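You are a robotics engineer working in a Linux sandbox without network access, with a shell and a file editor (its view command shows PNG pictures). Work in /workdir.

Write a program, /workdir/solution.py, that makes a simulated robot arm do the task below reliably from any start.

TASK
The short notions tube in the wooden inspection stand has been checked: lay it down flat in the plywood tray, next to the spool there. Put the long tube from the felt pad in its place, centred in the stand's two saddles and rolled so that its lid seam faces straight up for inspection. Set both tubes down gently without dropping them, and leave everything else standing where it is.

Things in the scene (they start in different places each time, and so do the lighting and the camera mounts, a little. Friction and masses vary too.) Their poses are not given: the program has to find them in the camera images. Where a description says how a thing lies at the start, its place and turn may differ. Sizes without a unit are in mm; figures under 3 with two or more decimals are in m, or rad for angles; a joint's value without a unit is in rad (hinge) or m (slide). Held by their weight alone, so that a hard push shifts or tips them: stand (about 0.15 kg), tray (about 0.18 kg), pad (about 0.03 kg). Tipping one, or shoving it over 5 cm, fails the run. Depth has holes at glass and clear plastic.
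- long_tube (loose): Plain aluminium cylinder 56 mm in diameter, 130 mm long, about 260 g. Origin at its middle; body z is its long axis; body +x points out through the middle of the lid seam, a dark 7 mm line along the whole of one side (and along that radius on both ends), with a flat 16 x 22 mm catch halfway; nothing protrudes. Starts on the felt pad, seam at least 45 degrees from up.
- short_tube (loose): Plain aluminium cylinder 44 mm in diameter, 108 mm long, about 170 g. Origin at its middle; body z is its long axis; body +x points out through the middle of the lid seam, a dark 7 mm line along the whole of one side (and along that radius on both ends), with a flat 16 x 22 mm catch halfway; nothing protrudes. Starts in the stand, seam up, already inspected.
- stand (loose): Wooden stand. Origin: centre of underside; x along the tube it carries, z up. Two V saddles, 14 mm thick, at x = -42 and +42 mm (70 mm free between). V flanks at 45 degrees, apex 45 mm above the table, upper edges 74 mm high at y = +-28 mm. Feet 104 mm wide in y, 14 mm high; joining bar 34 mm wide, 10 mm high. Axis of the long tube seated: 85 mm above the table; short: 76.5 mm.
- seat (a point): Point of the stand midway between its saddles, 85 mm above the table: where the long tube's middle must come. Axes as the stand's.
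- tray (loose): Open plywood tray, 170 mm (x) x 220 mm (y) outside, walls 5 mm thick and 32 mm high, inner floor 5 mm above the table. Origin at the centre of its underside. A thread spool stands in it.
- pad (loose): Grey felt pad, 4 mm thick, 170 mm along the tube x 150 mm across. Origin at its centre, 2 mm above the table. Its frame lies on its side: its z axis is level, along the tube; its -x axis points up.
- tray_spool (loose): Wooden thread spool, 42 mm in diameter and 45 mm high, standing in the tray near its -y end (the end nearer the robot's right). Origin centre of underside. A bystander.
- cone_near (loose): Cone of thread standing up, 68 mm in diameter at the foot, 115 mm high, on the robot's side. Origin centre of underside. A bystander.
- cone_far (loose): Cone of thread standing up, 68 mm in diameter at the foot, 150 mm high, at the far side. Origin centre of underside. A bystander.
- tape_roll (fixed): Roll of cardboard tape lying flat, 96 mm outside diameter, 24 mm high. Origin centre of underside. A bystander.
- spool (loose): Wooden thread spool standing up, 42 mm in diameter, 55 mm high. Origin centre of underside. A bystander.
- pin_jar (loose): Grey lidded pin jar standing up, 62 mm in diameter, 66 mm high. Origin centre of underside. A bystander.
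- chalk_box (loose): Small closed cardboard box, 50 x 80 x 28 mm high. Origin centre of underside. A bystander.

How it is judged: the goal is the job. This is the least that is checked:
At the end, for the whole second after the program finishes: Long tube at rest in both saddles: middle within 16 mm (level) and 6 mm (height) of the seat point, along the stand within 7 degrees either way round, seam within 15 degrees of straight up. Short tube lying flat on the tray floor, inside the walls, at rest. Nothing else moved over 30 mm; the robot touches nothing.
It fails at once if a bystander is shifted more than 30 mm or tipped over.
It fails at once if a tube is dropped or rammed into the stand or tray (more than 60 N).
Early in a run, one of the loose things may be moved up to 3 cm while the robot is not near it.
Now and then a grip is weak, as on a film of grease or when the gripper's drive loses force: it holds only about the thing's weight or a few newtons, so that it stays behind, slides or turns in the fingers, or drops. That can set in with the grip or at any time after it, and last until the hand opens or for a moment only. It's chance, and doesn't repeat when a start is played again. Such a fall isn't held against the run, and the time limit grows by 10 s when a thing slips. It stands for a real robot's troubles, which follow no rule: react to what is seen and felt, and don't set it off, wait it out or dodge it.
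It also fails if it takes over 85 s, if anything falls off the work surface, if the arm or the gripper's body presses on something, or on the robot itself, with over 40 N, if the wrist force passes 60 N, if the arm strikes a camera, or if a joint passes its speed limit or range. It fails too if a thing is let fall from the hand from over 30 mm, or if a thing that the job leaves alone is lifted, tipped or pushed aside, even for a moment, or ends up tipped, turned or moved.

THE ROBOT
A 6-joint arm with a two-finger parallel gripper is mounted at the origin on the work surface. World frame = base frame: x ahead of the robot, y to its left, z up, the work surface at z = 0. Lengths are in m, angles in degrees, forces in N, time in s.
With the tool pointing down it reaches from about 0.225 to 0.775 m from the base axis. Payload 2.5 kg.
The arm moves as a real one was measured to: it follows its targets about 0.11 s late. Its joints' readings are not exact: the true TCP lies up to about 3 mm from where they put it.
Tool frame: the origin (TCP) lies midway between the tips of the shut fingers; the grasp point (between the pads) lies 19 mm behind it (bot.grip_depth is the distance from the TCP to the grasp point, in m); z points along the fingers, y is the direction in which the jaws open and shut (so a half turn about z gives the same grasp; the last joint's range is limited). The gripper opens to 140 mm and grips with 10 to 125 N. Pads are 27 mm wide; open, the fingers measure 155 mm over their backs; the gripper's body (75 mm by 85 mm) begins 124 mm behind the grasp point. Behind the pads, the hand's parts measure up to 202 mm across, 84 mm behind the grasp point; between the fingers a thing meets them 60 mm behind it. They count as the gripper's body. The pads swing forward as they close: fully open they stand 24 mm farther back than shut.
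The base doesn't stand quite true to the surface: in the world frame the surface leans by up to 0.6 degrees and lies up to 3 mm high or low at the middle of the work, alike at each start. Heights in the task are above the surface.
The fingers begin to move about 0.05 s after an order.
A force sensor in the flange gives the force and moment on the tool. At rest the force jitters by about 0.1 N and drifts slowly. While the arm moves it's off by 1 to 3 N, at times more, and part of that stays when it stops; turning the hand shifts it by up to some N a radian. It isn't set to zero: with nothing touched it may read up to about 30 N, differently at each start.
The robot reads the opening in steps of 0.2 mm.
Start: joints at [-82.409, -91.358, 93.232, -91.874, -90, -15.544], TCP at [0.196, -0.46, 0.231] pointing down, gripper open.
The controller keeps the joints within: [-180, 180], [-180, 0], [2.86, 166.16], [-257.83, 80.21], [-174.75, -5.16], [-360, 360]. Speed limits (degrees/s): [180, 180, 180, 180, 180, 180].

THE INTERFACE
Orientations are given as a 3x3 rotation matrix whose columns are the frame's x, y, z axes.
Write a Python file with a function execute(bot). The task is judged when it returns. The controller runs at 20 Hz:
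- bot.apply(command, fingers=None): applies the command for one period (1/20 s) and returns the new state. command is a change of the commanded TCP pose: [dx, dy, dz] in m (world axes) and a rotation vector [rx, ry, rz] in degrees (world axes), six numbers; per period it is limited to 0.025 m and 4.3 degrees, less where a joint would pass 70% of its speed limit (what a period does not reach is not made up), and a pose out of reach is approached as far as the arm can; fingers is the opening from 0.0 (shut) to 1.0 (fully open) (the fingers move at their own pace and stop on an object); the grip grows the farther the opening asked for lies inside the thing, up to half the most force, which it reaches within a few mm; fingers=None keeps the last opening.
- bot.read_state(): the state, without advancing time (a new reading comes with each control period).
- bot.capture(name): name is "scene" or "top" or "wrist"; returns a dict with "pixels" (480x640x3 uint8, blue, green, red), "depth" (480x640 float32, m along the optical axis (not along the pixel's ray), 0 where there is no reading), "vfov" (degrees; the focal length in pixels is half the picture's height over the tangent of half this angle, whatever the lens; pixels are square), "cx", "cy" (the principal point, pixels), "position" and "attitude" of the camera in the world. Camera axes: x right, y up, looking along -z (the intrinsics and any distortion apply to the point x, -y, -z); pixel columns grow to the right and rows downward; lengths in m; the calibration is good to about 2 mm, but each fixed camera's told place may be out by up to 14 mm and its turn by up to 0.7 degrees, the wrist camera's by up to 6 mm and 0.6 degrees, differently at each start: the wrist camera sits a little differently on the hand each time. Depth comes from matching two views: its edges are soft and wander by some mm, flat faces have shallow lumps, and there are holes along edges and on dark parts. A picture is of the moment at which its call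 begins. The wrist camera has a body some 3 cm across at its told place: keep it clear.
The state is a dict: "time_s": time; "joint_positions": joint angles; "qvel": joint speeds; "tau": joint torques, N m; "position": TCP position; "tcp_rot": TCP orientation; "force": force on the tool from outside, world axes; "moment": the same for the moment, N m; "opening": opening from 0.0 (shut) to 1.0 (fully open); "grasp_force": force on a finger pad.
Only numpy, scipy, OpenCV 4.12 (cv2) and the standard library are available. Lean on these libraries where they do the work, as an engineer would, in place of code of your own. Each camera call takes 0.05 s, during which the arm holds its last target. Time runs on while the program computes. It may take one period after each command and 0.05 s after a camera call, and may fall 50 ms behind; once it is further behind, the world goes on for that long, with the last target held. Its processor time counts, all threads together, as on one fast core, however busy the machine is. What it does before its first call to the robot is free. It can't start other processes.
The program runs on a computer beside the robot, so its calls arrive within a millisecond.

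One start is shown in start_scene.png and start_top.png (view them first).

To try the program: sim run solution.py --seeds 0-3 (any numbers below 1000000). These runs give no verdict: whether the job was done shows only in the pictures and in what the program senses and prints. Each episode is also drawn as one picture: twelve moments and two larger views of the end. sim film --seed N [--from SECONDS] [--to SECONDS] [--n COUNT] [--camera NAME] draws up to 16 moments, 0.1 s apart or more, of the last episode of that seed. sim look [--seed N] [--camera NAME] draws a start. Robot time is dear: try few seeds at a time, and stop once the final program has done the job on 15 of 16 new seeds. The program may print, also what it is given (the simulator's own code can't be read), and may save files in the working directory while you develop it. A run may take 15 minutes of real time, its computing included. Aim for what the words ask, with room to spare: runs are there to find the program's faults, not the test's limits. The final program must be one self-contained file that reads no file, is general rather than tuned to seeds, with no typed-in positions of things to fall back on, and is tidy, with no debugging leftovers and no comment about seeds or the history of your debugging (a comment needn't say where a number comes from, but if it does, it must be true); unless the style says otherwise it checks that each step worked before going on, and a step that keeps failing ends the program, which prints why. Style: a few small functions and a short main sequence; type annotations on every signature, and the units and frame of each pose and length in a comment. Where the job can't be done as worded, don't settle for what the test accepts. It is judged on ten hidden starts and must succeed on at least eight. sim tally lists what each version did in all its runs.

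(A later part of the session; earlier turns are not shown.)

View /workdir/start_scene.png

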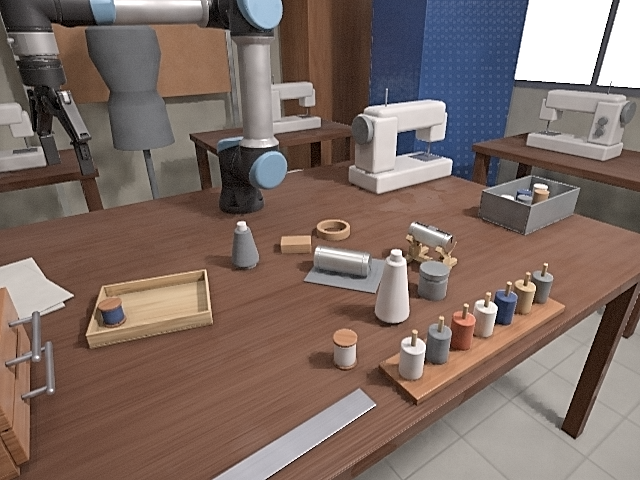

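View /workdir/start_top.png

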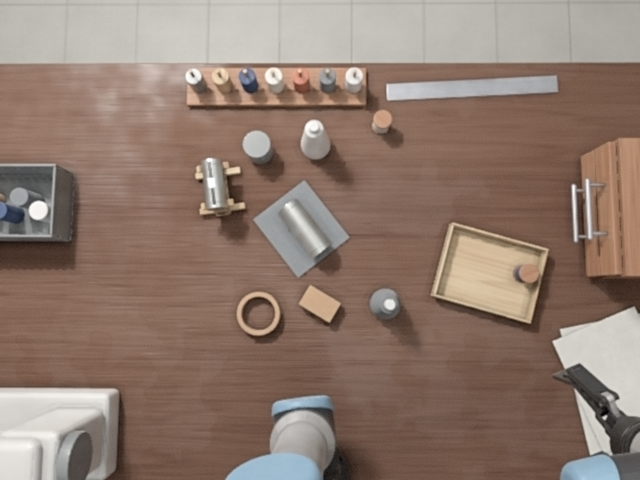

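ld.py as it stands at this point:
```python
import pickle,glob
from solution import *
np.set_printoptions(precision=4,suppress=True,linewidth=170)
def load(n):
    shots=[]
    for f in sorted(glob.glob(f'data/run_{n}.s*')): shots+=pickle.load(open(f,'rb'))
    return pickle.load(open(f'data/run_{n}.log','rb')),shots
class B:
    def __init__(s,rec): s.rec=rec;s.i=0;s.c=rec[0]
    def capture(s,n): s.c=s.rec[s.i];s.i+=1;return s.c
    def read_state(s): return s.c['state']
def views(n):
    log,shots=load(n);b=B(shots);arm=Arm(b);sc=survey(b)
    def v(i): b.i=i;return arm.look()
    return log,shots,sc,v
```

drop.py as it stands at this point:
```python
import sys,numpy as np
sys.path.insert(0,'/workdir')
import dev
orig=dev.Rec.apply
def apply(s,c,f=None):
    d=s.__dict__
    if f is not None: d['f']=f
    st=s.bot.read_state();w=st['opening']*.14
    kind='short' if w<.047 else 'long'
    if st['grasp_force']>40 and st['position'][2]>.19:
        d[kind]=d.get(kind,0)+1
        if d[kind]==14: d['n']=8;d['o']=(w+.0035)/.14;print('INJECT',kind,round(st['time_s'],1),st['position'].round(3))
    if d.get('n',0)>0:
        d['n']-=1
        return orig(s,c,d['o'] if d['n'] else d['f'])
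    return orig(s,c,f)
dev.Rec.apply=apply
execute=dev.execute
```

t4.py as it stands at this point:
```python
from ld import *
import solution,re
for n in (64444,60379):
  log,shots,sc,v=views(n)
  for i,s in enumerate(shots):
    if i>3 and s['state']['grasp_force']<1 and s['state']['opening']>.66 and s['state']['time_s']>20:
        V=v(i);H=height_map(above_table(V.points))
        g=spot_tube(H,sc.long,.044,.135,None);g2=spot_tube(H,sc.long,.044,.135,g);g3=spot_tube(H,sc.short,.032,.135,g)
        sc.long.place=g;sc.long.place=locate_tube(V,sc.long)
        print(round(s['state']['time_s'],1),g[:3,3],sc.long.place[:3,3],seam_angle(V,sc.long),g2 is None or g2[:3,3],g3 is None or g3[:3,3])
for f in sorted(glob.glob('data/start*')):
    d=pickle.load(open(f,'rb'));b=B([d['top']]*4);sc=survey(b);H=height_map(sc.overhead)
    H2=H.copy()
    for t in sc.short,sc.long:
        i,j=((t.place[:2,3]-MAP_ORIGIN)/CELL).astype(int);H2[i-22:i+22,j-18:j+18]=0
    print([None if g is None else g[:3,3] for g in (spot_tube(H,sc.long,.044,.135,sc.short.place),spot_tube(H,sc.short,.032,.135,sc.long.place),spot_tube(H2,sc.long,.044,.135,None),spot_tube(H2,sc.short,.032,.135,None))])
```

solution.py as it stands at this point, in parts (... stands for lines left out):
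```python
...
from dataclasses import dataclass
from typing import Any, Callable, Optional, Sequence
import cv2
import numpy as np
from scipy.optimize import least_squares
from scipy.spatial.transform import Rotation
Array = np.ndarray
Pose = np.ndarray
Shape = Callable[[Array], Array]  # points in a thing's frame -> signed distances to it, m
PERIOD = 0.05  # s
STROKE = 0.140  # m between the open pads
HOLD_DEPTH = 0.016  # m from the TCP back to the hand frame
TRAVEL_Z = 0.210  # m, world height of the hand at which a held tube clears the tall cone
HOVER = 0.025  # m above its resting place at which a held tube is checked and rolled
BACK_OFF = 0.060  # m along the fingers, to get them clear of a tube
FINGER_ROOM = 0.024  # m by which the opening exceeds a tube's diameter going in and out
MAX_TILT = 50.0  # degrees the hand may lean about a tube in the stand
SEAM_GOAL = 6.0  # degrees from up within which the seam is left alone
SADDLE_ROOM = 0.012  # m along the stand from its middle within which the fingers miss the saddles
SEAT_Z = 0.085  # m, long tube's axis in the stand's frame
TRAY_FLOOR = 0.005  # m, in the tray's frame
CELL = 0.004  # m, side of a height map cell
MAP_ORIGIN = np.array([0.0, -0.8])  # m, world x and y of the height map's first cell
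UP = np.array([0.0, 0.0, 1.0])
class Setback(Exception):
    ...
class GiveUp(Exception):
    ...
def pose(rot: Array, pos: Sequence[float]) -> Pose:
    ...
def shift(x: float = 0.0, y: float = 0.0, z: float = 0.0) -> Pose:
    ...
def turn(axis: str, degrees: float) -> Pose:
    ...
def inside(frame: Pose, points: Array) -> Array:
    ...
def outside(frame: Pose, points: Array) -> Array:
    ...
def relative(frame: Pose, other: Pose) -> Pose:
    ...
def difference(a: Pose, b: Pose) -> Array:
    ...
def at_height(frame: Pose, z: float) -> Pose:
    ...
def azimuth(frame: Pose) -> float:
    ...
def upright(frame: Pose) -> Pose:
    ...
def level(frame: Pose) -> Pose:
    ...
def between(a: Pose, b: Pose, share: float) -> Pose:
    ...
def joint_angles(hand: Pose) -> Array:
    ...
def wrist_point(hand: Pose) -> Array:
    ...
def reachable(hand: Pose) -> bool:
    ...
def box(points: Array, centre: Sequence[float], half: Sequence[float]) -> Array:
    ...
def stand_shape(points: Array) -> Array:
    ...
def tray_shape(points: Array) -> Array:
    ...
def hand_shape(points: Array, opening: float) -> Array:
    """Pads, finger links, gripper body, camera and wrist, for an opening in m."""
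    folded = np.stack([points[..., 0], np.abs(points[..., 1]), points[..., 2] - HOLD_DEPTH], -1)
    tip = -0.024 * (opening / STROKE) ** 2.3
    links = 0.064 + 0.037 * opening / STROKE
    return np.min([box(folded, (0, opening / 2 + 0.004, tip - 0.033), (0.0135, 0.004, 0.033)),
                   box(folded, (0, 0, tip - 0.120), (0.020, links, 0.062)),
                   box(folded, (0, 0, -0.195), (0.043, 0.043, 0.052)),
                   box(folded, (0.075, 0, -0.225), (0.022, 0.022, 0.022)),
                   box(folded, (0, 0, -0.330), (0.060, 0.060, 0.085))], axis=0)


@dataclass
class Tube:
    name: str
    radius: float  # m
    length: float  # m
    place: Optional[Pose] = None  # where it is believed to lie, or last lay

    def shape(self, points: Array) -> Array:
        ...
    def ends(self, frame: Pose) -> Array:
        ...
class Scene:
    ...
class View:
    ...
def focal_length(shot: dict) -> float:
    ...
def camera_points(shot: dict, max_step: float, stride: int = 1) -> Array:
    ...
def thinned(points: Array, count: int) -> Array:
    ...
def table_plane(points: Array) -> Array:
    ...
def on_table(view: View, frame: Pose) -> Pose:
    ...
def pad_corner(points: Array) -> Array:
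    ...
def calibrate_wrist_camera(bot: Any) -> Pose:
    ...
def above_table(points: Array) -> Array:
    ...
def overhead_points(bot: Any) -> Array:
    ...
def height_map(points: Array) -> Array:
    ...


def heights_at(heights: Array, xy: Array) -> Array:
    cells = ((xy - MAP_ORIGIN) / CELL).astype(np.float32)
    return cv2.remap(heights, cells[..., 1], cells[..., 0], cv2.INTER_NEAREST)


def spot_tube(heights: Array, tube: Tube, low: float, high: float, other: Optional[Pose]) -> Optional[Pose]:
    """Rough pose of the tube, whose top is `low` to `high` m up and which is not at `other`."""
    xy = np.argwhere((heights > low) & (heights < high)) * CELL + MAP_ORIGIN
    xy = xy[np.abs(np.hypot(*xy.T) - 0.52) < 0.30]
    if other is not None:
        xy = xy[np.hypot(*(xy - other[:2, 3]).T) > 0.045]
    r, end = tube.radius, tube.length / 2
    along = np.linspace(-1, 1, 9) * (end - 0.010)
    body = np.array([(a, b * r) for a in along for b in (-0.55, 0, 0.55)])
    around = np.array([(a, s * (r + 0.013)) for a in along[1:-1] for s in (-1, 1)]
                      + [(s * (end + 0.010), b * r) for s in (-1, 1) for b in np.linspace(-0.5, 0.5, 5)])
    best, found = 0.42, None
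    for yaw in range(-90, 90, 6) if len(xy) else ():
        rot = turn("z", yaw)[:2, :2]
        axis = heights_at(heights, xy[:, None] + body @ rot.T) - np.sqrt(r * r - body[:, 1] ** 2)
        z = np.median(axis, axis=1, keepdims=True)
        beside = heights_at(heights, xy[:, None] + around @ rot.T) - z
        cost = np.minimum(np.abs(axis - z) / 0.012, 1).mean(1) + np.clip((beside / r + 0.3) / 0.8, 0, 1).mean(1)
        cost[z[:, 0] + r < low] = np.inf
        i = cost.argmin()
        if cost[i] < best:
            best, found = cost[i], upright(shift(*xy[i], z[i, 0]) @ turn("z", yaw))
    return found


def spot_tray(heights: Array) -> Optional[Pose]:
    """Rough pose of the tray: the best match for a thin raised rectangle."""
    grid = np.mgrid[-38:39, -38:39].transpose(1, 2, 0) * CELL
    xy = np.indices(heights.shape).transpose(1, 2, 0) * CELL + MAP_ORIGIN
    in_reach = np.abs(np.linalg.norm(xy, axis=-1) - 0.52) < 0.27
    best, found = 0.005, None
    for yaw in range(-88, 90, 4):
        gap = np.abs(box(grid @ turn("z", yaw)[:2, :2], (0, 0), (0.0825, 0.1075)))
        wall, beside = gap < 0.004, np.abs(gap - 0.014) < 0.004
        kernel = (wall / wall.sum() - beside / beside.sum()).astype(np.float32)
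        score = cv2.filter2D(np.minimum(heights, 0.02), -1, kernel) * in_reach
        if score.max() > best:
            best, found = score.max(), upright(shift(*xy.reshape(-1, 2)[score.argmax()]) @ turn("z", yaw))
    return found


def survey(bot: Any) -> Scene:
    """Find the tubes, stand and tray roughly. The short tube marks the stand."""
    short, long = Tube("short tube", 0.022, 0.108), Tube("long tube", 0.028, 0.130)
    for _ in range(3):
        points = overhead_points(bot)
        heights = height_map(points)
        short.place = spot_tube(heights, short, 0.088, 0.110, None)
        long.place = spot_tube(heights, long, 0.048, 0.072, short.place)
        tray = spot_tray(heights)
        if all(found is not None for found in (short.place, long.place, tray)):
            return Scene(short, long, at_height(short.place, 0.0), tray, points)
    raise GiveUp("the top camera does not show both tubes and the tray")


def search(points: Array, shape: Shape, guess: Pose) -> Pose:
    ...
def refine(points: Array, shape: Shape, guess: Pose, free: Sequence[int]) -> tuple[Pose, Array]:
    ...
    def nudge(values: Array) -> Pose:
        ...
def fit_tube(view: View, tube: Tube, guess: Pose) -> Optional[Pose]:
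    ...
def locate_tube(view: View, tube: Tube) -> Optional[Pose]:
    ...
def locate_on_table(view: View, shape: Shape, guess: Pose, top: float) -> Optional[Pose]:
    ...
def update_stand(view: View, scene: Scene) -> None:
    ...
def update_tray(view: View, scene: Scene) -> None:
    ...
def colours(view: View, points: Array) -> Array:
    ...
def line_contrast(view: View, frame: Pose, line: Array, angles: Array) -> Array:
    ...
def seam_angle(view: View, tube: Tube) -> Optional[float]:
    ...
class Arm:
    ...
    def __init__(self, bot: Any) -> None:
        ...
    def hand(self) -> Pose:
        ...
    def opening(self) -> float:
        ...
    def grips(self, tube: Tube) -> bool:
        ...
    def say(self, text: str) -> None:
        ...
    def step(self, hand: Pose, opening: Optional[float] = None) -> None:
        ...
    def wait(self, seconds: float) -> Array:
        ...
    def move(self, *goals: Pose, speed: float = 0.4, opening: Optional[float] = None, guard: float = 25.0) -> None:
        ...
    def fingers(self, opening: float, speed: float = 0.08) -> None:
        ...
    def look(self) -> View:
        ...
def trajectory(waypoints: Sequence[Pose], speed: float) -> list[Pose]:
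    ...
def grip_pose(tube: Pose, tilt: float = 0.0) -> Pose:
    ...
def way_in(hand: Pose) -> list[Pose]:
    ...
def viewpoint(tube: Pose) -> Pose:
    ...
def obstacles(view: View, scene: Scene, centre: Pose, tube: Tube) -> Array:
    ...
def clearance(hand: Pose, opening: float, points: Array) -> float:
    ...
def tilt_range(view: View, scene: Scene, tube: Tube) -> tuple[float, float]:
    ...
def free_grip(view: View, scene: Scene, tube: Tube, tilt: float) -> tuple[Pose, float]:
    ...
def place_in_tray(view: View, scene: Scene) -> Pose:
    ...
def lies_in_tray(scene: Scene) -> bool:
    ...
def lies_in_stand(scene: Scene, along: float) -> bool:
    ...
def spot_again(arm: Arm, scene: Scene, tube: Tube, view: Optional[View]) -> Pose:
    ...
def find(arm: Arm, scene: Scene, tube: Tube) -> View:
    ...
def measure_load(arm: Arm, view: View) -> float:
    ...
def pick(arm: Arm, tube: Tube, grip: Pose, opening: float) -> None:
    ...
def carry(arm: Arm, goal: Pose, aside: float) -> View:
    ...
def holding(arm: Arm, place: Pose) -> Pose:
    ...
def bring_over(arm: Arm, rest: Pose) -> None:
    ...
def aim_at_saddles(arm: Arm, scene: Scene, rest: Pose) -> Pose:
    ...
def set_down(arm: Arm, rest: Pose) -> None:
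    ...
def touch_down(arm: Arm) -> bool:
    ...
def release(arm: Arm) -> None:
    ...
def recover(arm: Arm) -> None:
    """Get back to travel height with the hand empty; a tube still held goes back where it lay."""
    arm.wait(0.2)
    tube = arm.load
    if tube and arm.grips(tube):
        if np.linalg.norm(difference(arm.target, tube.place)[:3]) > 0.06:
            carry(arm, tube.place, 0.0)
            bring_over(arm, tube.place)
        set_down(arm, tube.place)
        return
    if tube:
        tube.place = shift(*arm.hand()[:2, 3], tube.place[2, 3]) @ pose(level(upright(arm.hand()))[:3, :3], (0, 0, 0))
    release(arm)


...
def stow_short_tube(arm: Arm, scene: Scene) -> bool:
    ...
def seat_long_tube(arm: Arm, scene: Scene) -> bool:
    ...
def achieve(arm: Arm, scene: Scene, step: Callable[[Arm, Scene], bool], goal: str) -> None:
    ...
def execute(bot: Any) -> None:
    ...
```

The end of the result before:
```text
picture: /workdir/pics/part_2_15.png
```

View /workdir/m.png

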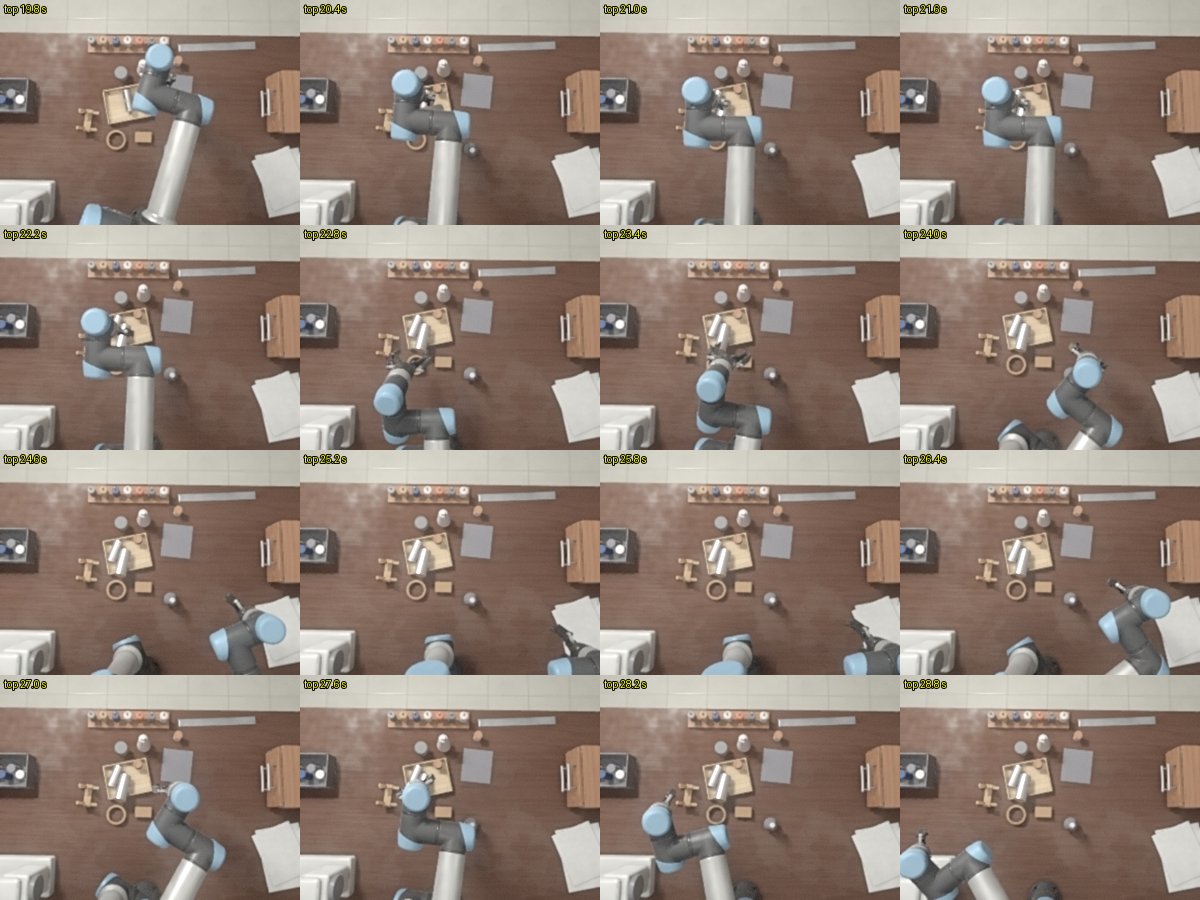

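```bash
cd /workdir; python3 - <<'E'
s=open('solution.py').read()
def rep(a,b):
    global s
    assert a in s,a
    s=s.replace(a,b)
i=s.index("def spot_tube");j=s.index("def spot_tray")
s=s[:i]+'''def spot_tube(heights: Array, tube: Tube, low: float, high: float, other: Optional[Pose]) -> Optional[Pose]:
    """Rough pose of the tube, level or leaning, whose top is `low` to `high` m up and which is not at `other`."""
    by_furniture = cv2.dilate(cv2.medianBlur(heights, 3), np.ones((41, 41), np.uint8)) > 0.18
    xy = np.argwhere((heights > low) & (heights < high) & ~by_furniture) * CELL + MAP_ORIGIN
    xy = xy[(xy[:, 0] > 0.25) & (np.hypot(*xy.T) < 0.80)]
    if other is not None:
        xy = xy[np.hypot(*(xy - other[:2, 3]).T) > 0.035]
    r, end = tube.radius, tube.length / 2
    along = np.linspace(-1, 1, 9) * (end - 0.013)
    body = np.array([(a, b * r) for a in along for b in (-0.55, 0, 0.55)])
    around = np.array([(a, s * (r + 0.010)) for a in along[1:-1] for s in (-1, 1)]
                      + [(s * (end + 0.012), b * r) for s in (-1, 1) for b in np.linspace(-0.5, 0.5, 5)])
    best, found = 0.5, None
    for yaw in range(-90, 90, 6) if len(xy) else ():
        rot = turn("z", yaw)[:2, :2]
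        axis = heights_at(heights, xy[:, None] + body @ rot.T) - np.sqrt(r * r - body[:, 1] ** 2)
        slope = np.clip(axis @ body[:, :1] / (body[:, 0] @ body[:, 0]), -0.5, 0.5)
        axis -= slope * body[:, 0]
        z = np.median(axis, axis=1, keepdims=True)
        beside = heights_at(heights, xy[:, None] + around @ rot.T) - z - slope * around[:, 0]
        cost = np.minimum(np.abs(axis - z) / 0.008, 1).mean(1) + np.clip((beside / r + 0.1) / 0.8, 0, 1).mean(1)
        cost[(z + r - np.abs(slope) * along[-1] < low)[:, 0]] = np.inf
        i = cost.argmin()
        if cost[i] < best:
            best = cost[i]
            found = upright(shift(*xy[i], z[i, 0]) @ turn("z", yaw) @ turn("y", -np.degrees(np.arctan(slope[i, 0]))))
    print('DBG cost',round(best,2),end=' ')
    return found


'''+s[j:]
open('solution.py','w').write(s)
E
cat > t4.py <<'E'
from ld import *
log,shots,sc,v=views(63130)
print([(i,s['name'][0],round(s['state']['time_s'],1)) for i,s in enumerate(shots)])
other=shift(.56,.14,0)
for i,s in enumerate(shots):
    if s['state']['time_s']>22:
        b=B([s]);V=v(i) if s['name']=='wrist' else None
        H=height_map(above_table(V.points) if V else overhead_points(b))
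        g=spot_tube(H,sc.long,.048,.135,other);print(i,None if g is None else g[:3,[0,3]].T.ravel())
        if V and g is not None:
            sc.long.place=g;sc.long.place=locate_tube(V,sc.long);print(sc.long.place[:3,[0,3]].T.ravel(),seam_angle(V,sc.long),free_grip(V,sc,sc.long,15))
for f in sorted(glob.glob('data/start*')):
    d=pickle.load(open(f,'rb'));b=B([d['top']]*4);sc=survey(b);H=height_map(sc.overhead)
    H2=H.copy()
    for t in sc.short,sc.long:
        i,j=((t.place[:2,3]-MAP_ORIGIN)/CELL).astype(int);H2[i-22:i+22,j-18:j+18]=0
    print(sc.short.place[:3,0],sc.long.place[:3,0],[None if g is None else g[:3,3] for g in (spot_tube(H2,sc.long,.048,.135,None),spot_tube(H2,sc.short,.036,.135,None))])
E
python3 t4.py
```

```text
DBG cost 0.19 DBG cost 0.28 [(0, 'w', 0.1), (1, 'w', 0.1), (2, 'w', 0.1), (3, 't', 0.3), (4, 'w', 4.2), (5, 'w', 4.4), (6, 'w', 5.6), (7, 'w', 8.0), (8, 'w', 9.8), (9, 'w', 12.3), (10, 'w', 13.1), (11, 'w', 13.2), (12, 'w', 14.5), (13, 'w', 14.6), (14, 'w', 16.1), (15, 'w', 18.5), (16, 'w', 22.9), (17, 't', 25.3)]
DBG cost 0.14 16 [ 0.9391 -0.1996 -0.2796  0.536   0.112   0.0486]
[ 0.9508 -0.1555 -0.2678  0.5272  0.1147  0.0518] 94.55389555899676 (array([[-1.  ,  0.  ,  0.  , -0.03],
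       [ 0.  ,  1.  ,  0.  ,  0.  ],
       [-0.  ,  0.  , -1.  ,  0.  ],
       [ 0.  ,  0.  ,  0.  ,  1.  ]]), 0.08)
DBG cost 0.29 17 [ 0.9525 -0.1001 -0.2877  0.528   0.12    0.0513]
DBG cost 0.28 DBG cost 0.18 DBG cost 0.5 DBG cost 0.5 [0.9992 0.     0.0397] [0.809  0.5878 0.0039] [None, None]
DBG cost 0.25 DBG cost 0.22 DBG cost 0.5 DBG cost 0.5 [ 0.9508 -0.3089 -0.0218] [ 0.9134 -0.4067 -0.0147] [None, None]
DBG cost 0.25 DBG cost 0.12 DBG cost 0.5 DBG cost 0.5 [ 0.9898 -0.104   0.0974] [0.9779 0.2079 0.0219] [None, None]
DBG cost 0.19 DBG cost 0.19 DBG cost 0.5 DBG cost 0.5 [ 0.9504 -0.3088  0.0361] [0.9997 0.     0.0244] [None, None]
DBG cost 0.26 DBG cost 0.21 DBG cost 0.5 DBG cost 0.5 [ 0.9944 -0.1045 -0.0161] [0.9781 0.2079 0.0088] [None, None]
```

```bash
cd /workdir; python3 - <<'E'
s=open('solution.py').read()
def rep(a,b):
    global s
    assert a in s,a
    s=s.replace(a,b)
rep("    print('DBG cost',round(best,2),end=' ')\n","")
rep("            return Scene(short, long,","            short.place, long.place = level(short.place), level(long.place)\n            return Scene(short, long,")
rep("or last lay\n","or last lay\n    fell: bool = False  # whether it has been lost from high up\n")
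rep('''        tube.place = shift(*arm.hand()[:2, 3], tube.place[2, 3]) @ pose(level(upright(arm.hand()))[:3, :3], (0, 0, 0))
''','''        tube.fell |= arm.target[2, 3] > SEAT_Z + 2 * HOVER
        tube.place = at_height(level(upright(arm.hand())), tube.place[2, 3])
''')
rep('''seam up")
    except''','''seam up")
        if scene.long.fell:
            achieve(arm, scene, stow_short_tube, "the short tube still flat in the tray")
    except''')
open('solution.py','w').write(s)
E
rm data/run_*; sim run drop.py --seeds 15 | grep -v "DBG felt";  sim run drop.py --seeds 10-11 | grep -v "DBG felt"
```

```text
seed 15: ran (39.38 s, 1.28 s of it while the program computed)
  peaks (forces smoothed over 0.04 s; joint_speed as a share of its limit): {'wrist_N': 10.45, 'joint_speed': 0.53}
  printed:
    INJECT short 9.3 [0.567 0.133 0.195]
      9.7 s  the short tube is not seen in the hand
     13.2 s  checked: the short tube flat in the tray
     14.6 s  the seam is 148 degrees from up
     14.6 s  DBG [ 0.2092 -0.4532  0.0261] stand [0.4904 0.2959] -5.0
    INJECT long 20.0 [ 0.614 -0.003  0.2  ]
     20.4 s  the long tube slipped out of the fingers
     24.3 s  the seam is -38 degrees from up
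     24.3 s  DBG [-0.0269 -0.0792  0.0278] stand [0.4867 0.331 ] -7.3
     29.9 s  DBG tilt 8 range -50.0 50.0
     36.5 s  the seam is -2 degrees from up
     36.5 s  DBG [0.0003 0.0004 0.0848] stand [0.487  0.3331] -8.0
     36.5 s  checked: the long tube in the saddles, seam up
     38.0 s  checked: the short tube still flat in the tray
    /workdir/data/run_63130
seed 15 drawn, picture: /workdir/pics/film_26_15.png
1 run
seed 10: ran (59.63 s, 1.68 s of it while the program computed)
  peaks (forces smoothed over 0.04 s; joint_speed as a share of its limit): {'wrist_N': 6.35, 'joint_speed': 0.55}
  printed:
    INJECT short 7.9 [ 0.579 -0.278  0.197]
      8.5 s  the short tube is not seen in the hand
     11.9 s  checked: the short tube flat in the tray
     14.7 s  the seam is 85 degrees from up
     14.7 s  DBG [0.0166 0.4456 0.037 ] stand [ 0.6696 -0.1275] 12.1
    INJECT long 20.0 [0.644 0.136 0.198]
     20.4 s  the long tube slipped out of the fingers
     23.1 s  the seam is -153 degrees from up
     23.1 s  DBG [0.0319 0.1092 0.0291] stand [ 0.6696 -0.1275] 12.1
     28.4 s  DBG tilt -15 range -50.0 40.0
     35.8 s  the seam is -103 degrees from up
     35.8 s  DBG [0.0012 0.0003 0.085 ] stand [ 0.6699 -0.1285] 12.2
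     39.8 s  DBG tilt -50 range -50.0 40.0
     47.1 s  the seam is -11 degrees from up
     47.1 s  DBG [ 0.001  -0.0003  0.0852] stand [ 0.6698 -0.1288] 11.8
     50.8 s  DBG tilt -5 range -50.0 40.0
     56.6 s  the seam is -0 degrees from up
     56.6 s  DBG [-0.0001 -0.0002  0.0853] stand [ 0.67   -0.1292] 12.0
     56.6 s  checked: the long tube in the saddles, seam up
     58.2 s  checked: the short tube still flat in the tray
    /workdir/data/run_63984
seed 11: ran (53.05 s, 1.4 s of it while the program computed)
  peaks (forces smoothed over 0.04 s; joint_speed as a share of its limit): {'wrist_N': 7.82, 'joint_speed': 0.54}
  printed:
    INJECT short 9.2 [0.545 0.007 0.197]
      9.8 s  the short tube is not seen in the hand
     25.0 s  checked: the short tube flat in the tray
     26.6 s  the seam is -136 degrees from up
     26.6 s  DBG [ 0.0786 -0.6107  0.0336] stand [0.5161 0.1951] -12.0
    INJECT long 32.0 [ 0.535 -0.228  0.2  ]
     33.4 s  DBG tilt -15 range -50.0 50.0
     40.8 s  the seam is -70 degrees from up
     40.8 s  DBG [-0.0011  0.0001  0.0848] stand [0.516  0.1949] -12.3
     44.8 s  DBG tilt -35 range -50.0 50.0
     51.5 s  the seam is 2 degrees from up
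     51.5 s  DBG [0.0004 0.0004 0.085 ] stand [0.5166 0.1943] -12.3
     51.5 s  checked: the long tube in the saddles, seam up
    /workdir/data/run_61333
seed 10 drawn, picture: /workdir/pics/film_28_10.png
seed 11 drawn, picture: /workdir/pics/film_28_11.png
2 run
```

View /workdir/pics/film_26_15.png

View /workdir/pics/film_28_11.png

```bash
cd /workdir; sed -n '/^# -* skills/,$p' solution.py
```

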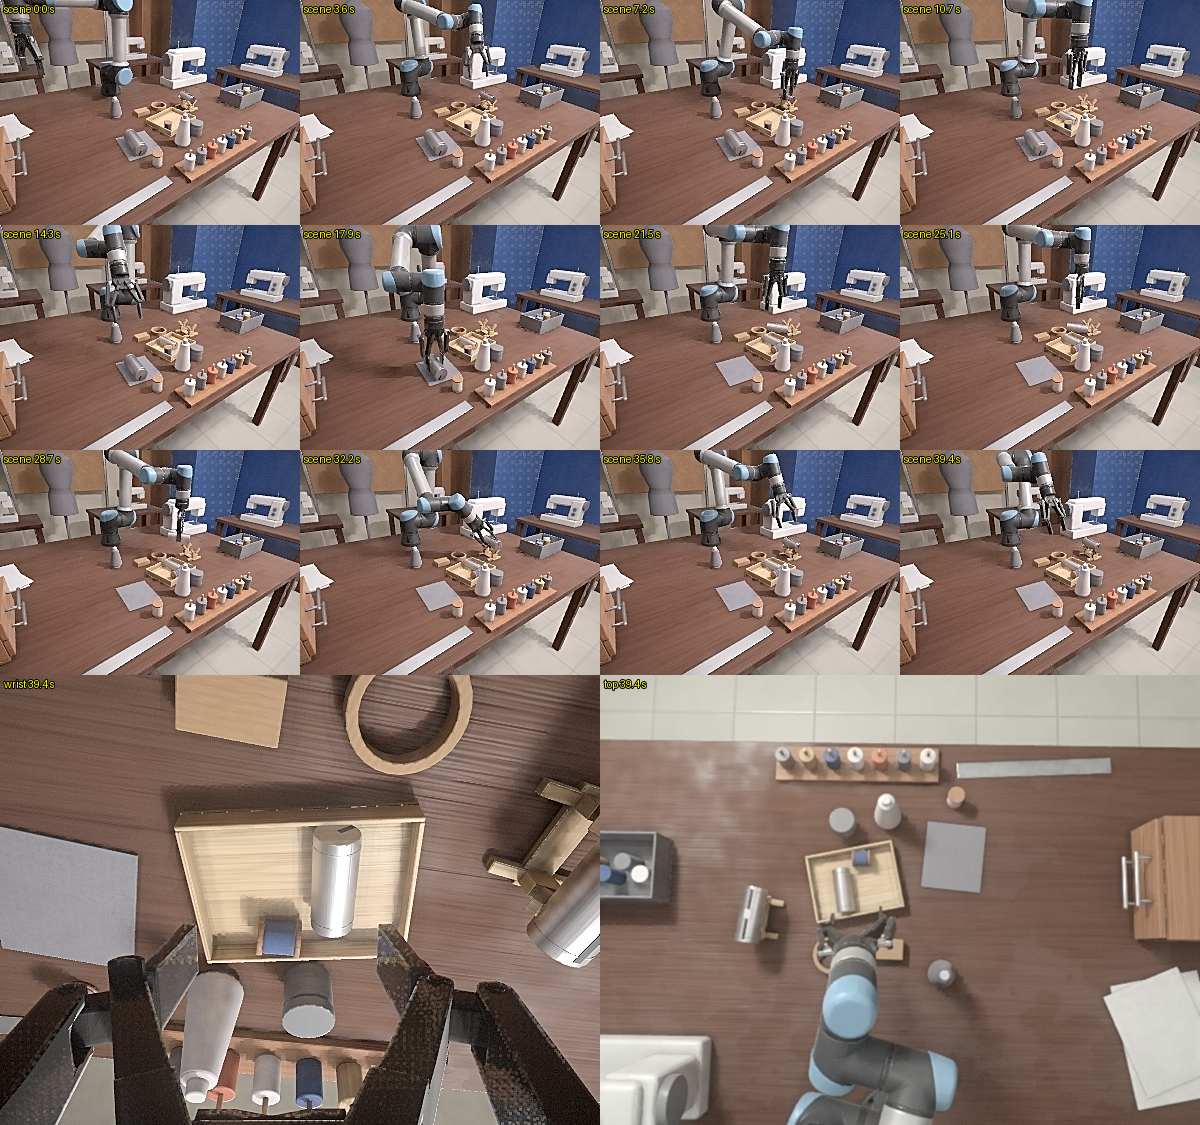

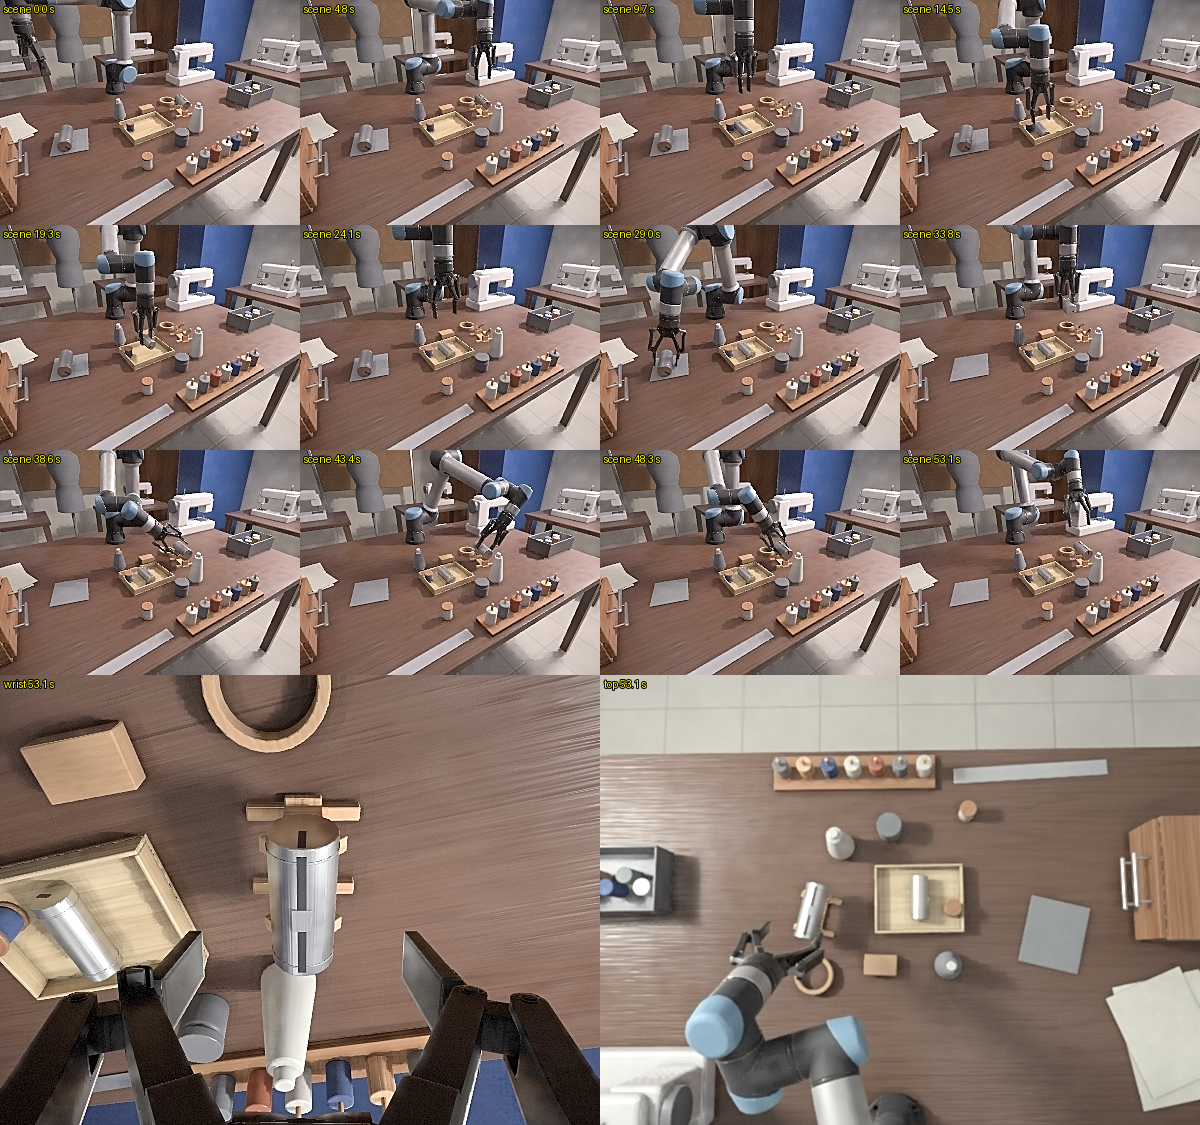

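```text
# ---------------------------------------------------------------- skills

def spot_again(arm: Arm, scene: Scene, tube: Tube, view: Optional[View]) -> Pose:
    """Rough pose of a tube gone astray: from the view if given, or else from above with the arm drawn aside."""
    where = (2 * tube.radius - 0.008, 0.135, (scene.long if tube is scene.short else scene.short).place)
    found = None if view is None else spot_tube(height_map(above_table(view.points)), tube, *where)
    if found is None:
        arm.move(grip_pose(shift(*arm.home[:2, 3], TRAVEL_Z) @ turn("z", azimuth(arm.home))))
        found = spot_tube(height_map(overhead_points(arm.bot)), tube, *where)
    if found is None:
        raise Setback(f"no camera shows the {tube.name} lying anywhere in reach")
    return found


def find(arm: Arm, scene: Scene, tube: Tube) -> View:
    """Measure the tube with the wrist camera until two looks agree that it is at rest."""
    before, misses = None, 0
    for _ in range(12):
        if before is None:
            arm.move(viewpoint(tube.place), opening=2 * tube.radius + 0.05)
        view = arm.look()
        seen = locate_tube(view, tube)
        if seen is None:
            misses += 1
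            tube.place = spot_again(arm, scene, tube, view if misses % 3 else None)
        else:
            tube.place = seen
            if before is not None and np.linalg.norm(difference(before, seen)[:3]) < 0.0012:
                return view
        before = seen
        arm.wait(0.1)
    raise Setback(f"the {tube.name} is not seen at rest")


def measure_load(arm: Arm, view: View) -> float:
    """Update the load's pose in the hand; gives how far its ends have moved in the fingers, m."""
    tube, before = arm.load, arm.held
    for slide, pitch in ((0, 0), (0.012, 0), (0.025, 0), (0.008, 18), (0.008, -18), (0.008, 36), (0.008, -36)):
        found = fit_tube(view, tube, view.hand @ shift(z=slide) @ turn("y", pitch) @ before)
        if found is not None and abs(relative(view.hand, found)[1, 3]) < 0.004:
            arm.held = relative(view.hand, found)
            return float(np.linalg.norm(tube.ends(arm.held) - tube.ends(before), axis=1).max())
    raise Setback(f"the {tube.name} is not seen in the hand")


def pick(arm: Arm, tube: Tube, grip: Pose, opening: float) -> None:
    """Take the tube by `grip` (the hand in the tube's frame; opening in m) and lift it a little."""
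    top, back, _ = way_in(tube.place @ grip)
    arm.move(top, back, speed=0.3, opening=opening)
    seen = fit_tube(arm.look(), tube, tube.place)
    if seen is None or np.linalg.norm(difference(tube.place, seen)[:3]) > 0.008:
        raise Setback(f"the {tube.name} has moved")
    tube.place = upright(seen)
    arm.move(tube.place @ grip @ shift(z=-0.04), tube.place @ grip, speed=0.15, guard=10.0)
    arm.fingers(2 * tube.radius - 0.010, speed=0.07)
    if not arm.grips(tube) or arm.state["grasp_force"] < 15:
        raise Setback(f"no firm grip on the {tube.name}")
    arm.load, arm.held = tube, np.linalg.inv(grip)
    arm.move(shift(z=HOVER) @ arm.target, speed=0.1)
    if measure_load(arm, arm.look()) > 0.005:
        raise Setback(f"the {tube.name} slid in the fingers")


def carry(arm: Arm, goal: Pose, aside: float) -> View:
    """Carry the load at travel height to `aside` m short of the frame `goal`, and look at it."""
    side = np.sign(inside(goal, arm.target[:3, 3])[1])
    over = at_height(grip_pose(level(goal) @ shift(y=side * aside)), TRAVEL_Z)
    arm.move(at_height(arm.target, TRAVEL_Z + 0.01), over, speed=0.28)
    view = arm.look()
    measure_load(arm, view)
    return view


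def holding(arm: Arm, place: Pose) -> Pose:
    """The hand pose that has the load at `place`."""
    hand = place @ np.linalg.inv(arm.held)
    if not reachable(hand):
        raise Setback(f"the {arm.load.name} cannot be set down flat as it lies in the fingers")
    return hand


def bring_over(arm: Arm, rest: Pose) -> None:
    """Bring the load to hover over the pose `rest`, from above if it is at travel height."""
    hover = holding(arm, shift(z=HOVER) @ rest)
    above = [at_height(hover, TRAVEL_Z)] if arm.target[2, 3] > TRAVEL_Z - 0.01 else []
    arm.move(*above, hover, speed=0.22, guard=12.0)


def aim_at_saddles(arm: Arm, scene: Scene, rest: Pose) -> Pose:
    """`rest` moved onto the saddles' line as seen past the hovering load, if the stand shows there."""
    view = arm.look()
    view.points = view.points[arm.load.shape(inside(view.hand @ arm.held, view.points)) > 0.004]
    stand = locate_on_table(view, stand_shape, scene.stand, 0.078)
    if stand is None:
        return rest
    error = (inside(stand, rest[:3, 3]) - (0, 0, SEAT_Z)) * (0, 1, 1)
    return shift(*-stand[:3, :3] @ error) @ rest if np.linalg.norm(error) < 0.008 else rest


def set_down(arm: Arm, rest: Pose) -> None:
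    """Lower the load from just above the pose `rest` until it is borne, let go and withdraw."""
    tube, felt = arm.load, False
    for _ in range(4):
        measure_load(arm, arm.look())
        gap = (tube.ends(arm.hand() @ arm.held) - tube.ends(rest))[:, 2].max()  # m, of the higher end
        arm.say(f"DBG felt {felt} gap {gap:.4f} held {arm.held[:3, 3].round(4)} {arm.held[2,0]:.3f}")
        if gap < (0.006 if felt else 0.002):
            tube.place = upright(rest)
            release(arm)
            return
        arm.move(holding(arm, shift(z=0.004) @ rest), speed=0.06, guard=10.0)
        felt = touch_down(arm)
    raise GiveUp(f"the {tube.name} does not come down flat")


def touch_down(arm: Arm) -> bool:
    """Creep down by up to 9 mm; True once the load is felt to be borne."""
    free = arm.wait(0.15)
    for _ in range(36):
        arm.step(shift(z=-0.00025) @ arm.target)
        if arm.state["force"][2] - free[2] > 2.5:
            arm.step(at_height(arm.target, arm.hand()[2, 3] - 0.0001))
            arm.wait(0.15)
            return True
    arm.wait(0.15)
    return False


def release(arm: Arm) -> None:
    """Open the fingers gently and withdraw to travel height."""
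    width = arm.opening()
    if arm.state["grasp_force"] > 0.5 or arm.load:
        arm.fingers(width + 0.004, speed=0.02)
        arm.fingers(width + FINGER_ROOM, speed=0.12)
    arm.load = None
    if arm.target[2, 3] < TRAVEL_Z - BACK_OFF:
        arm.move(*way_in(arm.target)[1::-1], speed=0.3)
    else:
        arm.move(at_height(arm.target, TRAVEL_Z))


def recover(arm: Arm) -> None:
    """Get back to travel height with the hand empty; a tube still held goes back where it lay."""
    arm.wait(0.2)
    tube = arm.load
    if tube and arm.grips(tube):
        if np.linalg.norm(difference(arm.target, tube.place)[:3]) > 0.06:
            carry(arm, tube.place, 0.0)
            bring_over(arm, tube.place)
        set_down(arm, tube.place)
        return
    if tube:
        tube.fell |= arm.target[2, 3] > SEAT_Z + 2 * HOVER
        tube.place = at_height(level(upright(arm.hand())), tube.place[2, 3])
    release(arm)


# ---------------------------------------------------------------- the job

def stow_short_tube(arm: Arm, scene: Scene) -> bool:
    """True if the short tube is seen lying in the tray; else moves it there."""
    tube = scene.short
    view = find(arm, scene, tube)
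    if box(inside(scene.tray, tube.place[:3, 3]), (0, 0, 0), (0.10, 0.12, 0.055)) < 0:
        update_tray(view, scene)
        if lies_in_tray(scene):
            return True
    elif box(inside(scene.stand, tube.place[:3, 3]), (0, 0, 0.076), (0.07, 0.07, 0.012)) < 0:
        update_stand(view, scene)
    pick(arm, tube, *free_grip(view, scene, tube, 0.0))
    view = carry(arm, scene.tray, 0.0)
    update_tray(view, scene)
    rest = place_in_tray(view, scene)
    bring_over(arm, rest)
    set_down(arm, rest)
    return False


def seat_long_tube(arm: Arm, scene: Scene) -> bool:
    """True if the long tube is seen seated with its seam up; else gets it nearer to that."""
    tube = scene.long
    view = find(arm, scene, tube)
    seam = seam_angle(view, tube)
    arm.say("the seam is out of sight" if seam is None else f"the seam is {seam:.0f} degrees from up")
    seam = 90.0 if seam is None else seam  # any good roll brings it into new light
    if np.linalg.norm(difference(scene.stand, tube.place)[:2]) < 0.06:
        update_stand(view, scene)
    arm.say(f"DBG {relative(scene.stand, tube.place)[:3,3].round(4)} stand {scene.stand[:2,3].round(4)} {np.degrees(scene.stand[1,0]):.1f}")
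    if lies_in_stand(scene, 0.007) and abs(seam) < SEAM_GOAL:
        return True
    if lies_in_stand(scene, 0.03):
        low, high = tilt_range(view, scene, tube)
        tilt = np.clip(np.clip(seam / 2, low + seam, high + seam), low, high)
        off_centre = relative(scene.stand, tube.place)[0, 3]
        along = np.clip(off_centre, -SADDLE_ROOM, SADDLE_ROOM) - off_centre
        pick(arm, tube, grip_pose(shift(x=along), tilt), 2 * tube.radius + FINGER_ROOM)
        seat = tube.place @ shift(x=-off_centre)
    else:
        grip, opening = free_grip(view, scene, tube, np.clip(seam / 2, -15, 15))
        tilt = np.degrees(np.arctan2(grip[1, 2], -grip[2, 2]))
        pick(arm, tube, grip, opening)
        view = carry(arm, scene.stand, 0.11)
        update_stand(view, scene)
        low, high = tilt_range(view, scene, tube)
        seat = scene.stand @ shift(z=SEAT_Z)
    arm.say(f"DBG tilt {tilt:.0f} range {low} {high}")
    fingers_at = np.linalg.inv(arm.held)[0, 3]  # m along the tube
    rest = (seat @ shift(x=np.clip(fingers_at, -SADDLE_ROOM, SADDLE_ROOM) - fingers_at)
            @ turn("x", np.clip(tilt - seam, low, high) - tilt))
    bring_over(arm, rest)
    set_down(arm, aim_at_saddles(arm, scene, rest))
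    return False


def achieve(arm: Arm, scene: Scene, step: Callable[[Arm, Scene], bool], goal: str) -> None:
    """Repeat the step until it sees its goal met, recovering from setbacks."""
    reason, upset = "it did not stay as it was set down", False
    for _ in range(10):
        try:
            if upset:
                recover(arm)
            upset = False
            if step(arm, scene):
                arm.say(f"checked: {goal}")
                return
        except Setback as setback:
            reason, upset = str(setback), True
            arm.say(reason)
    raise GiveUp(f"could not get {goal}: {reason}")


def execute(bot: Any) -> None:
    try:
        arm = Arm(bot)
        scene = survey(bot)
        achieve(arm, scene, stow_short_tube, "the short tube flat in the tray")
        achieve(arm, scene, seat_long_tube, "the long tube in the saddles, seam up")
        if scene.long.fell:
            achieve(arm, scene, stow_short_tube, "the short tube still flat in the tray")
    except GiveUp as reason:
        print(f"Stopped: {reason}")
```

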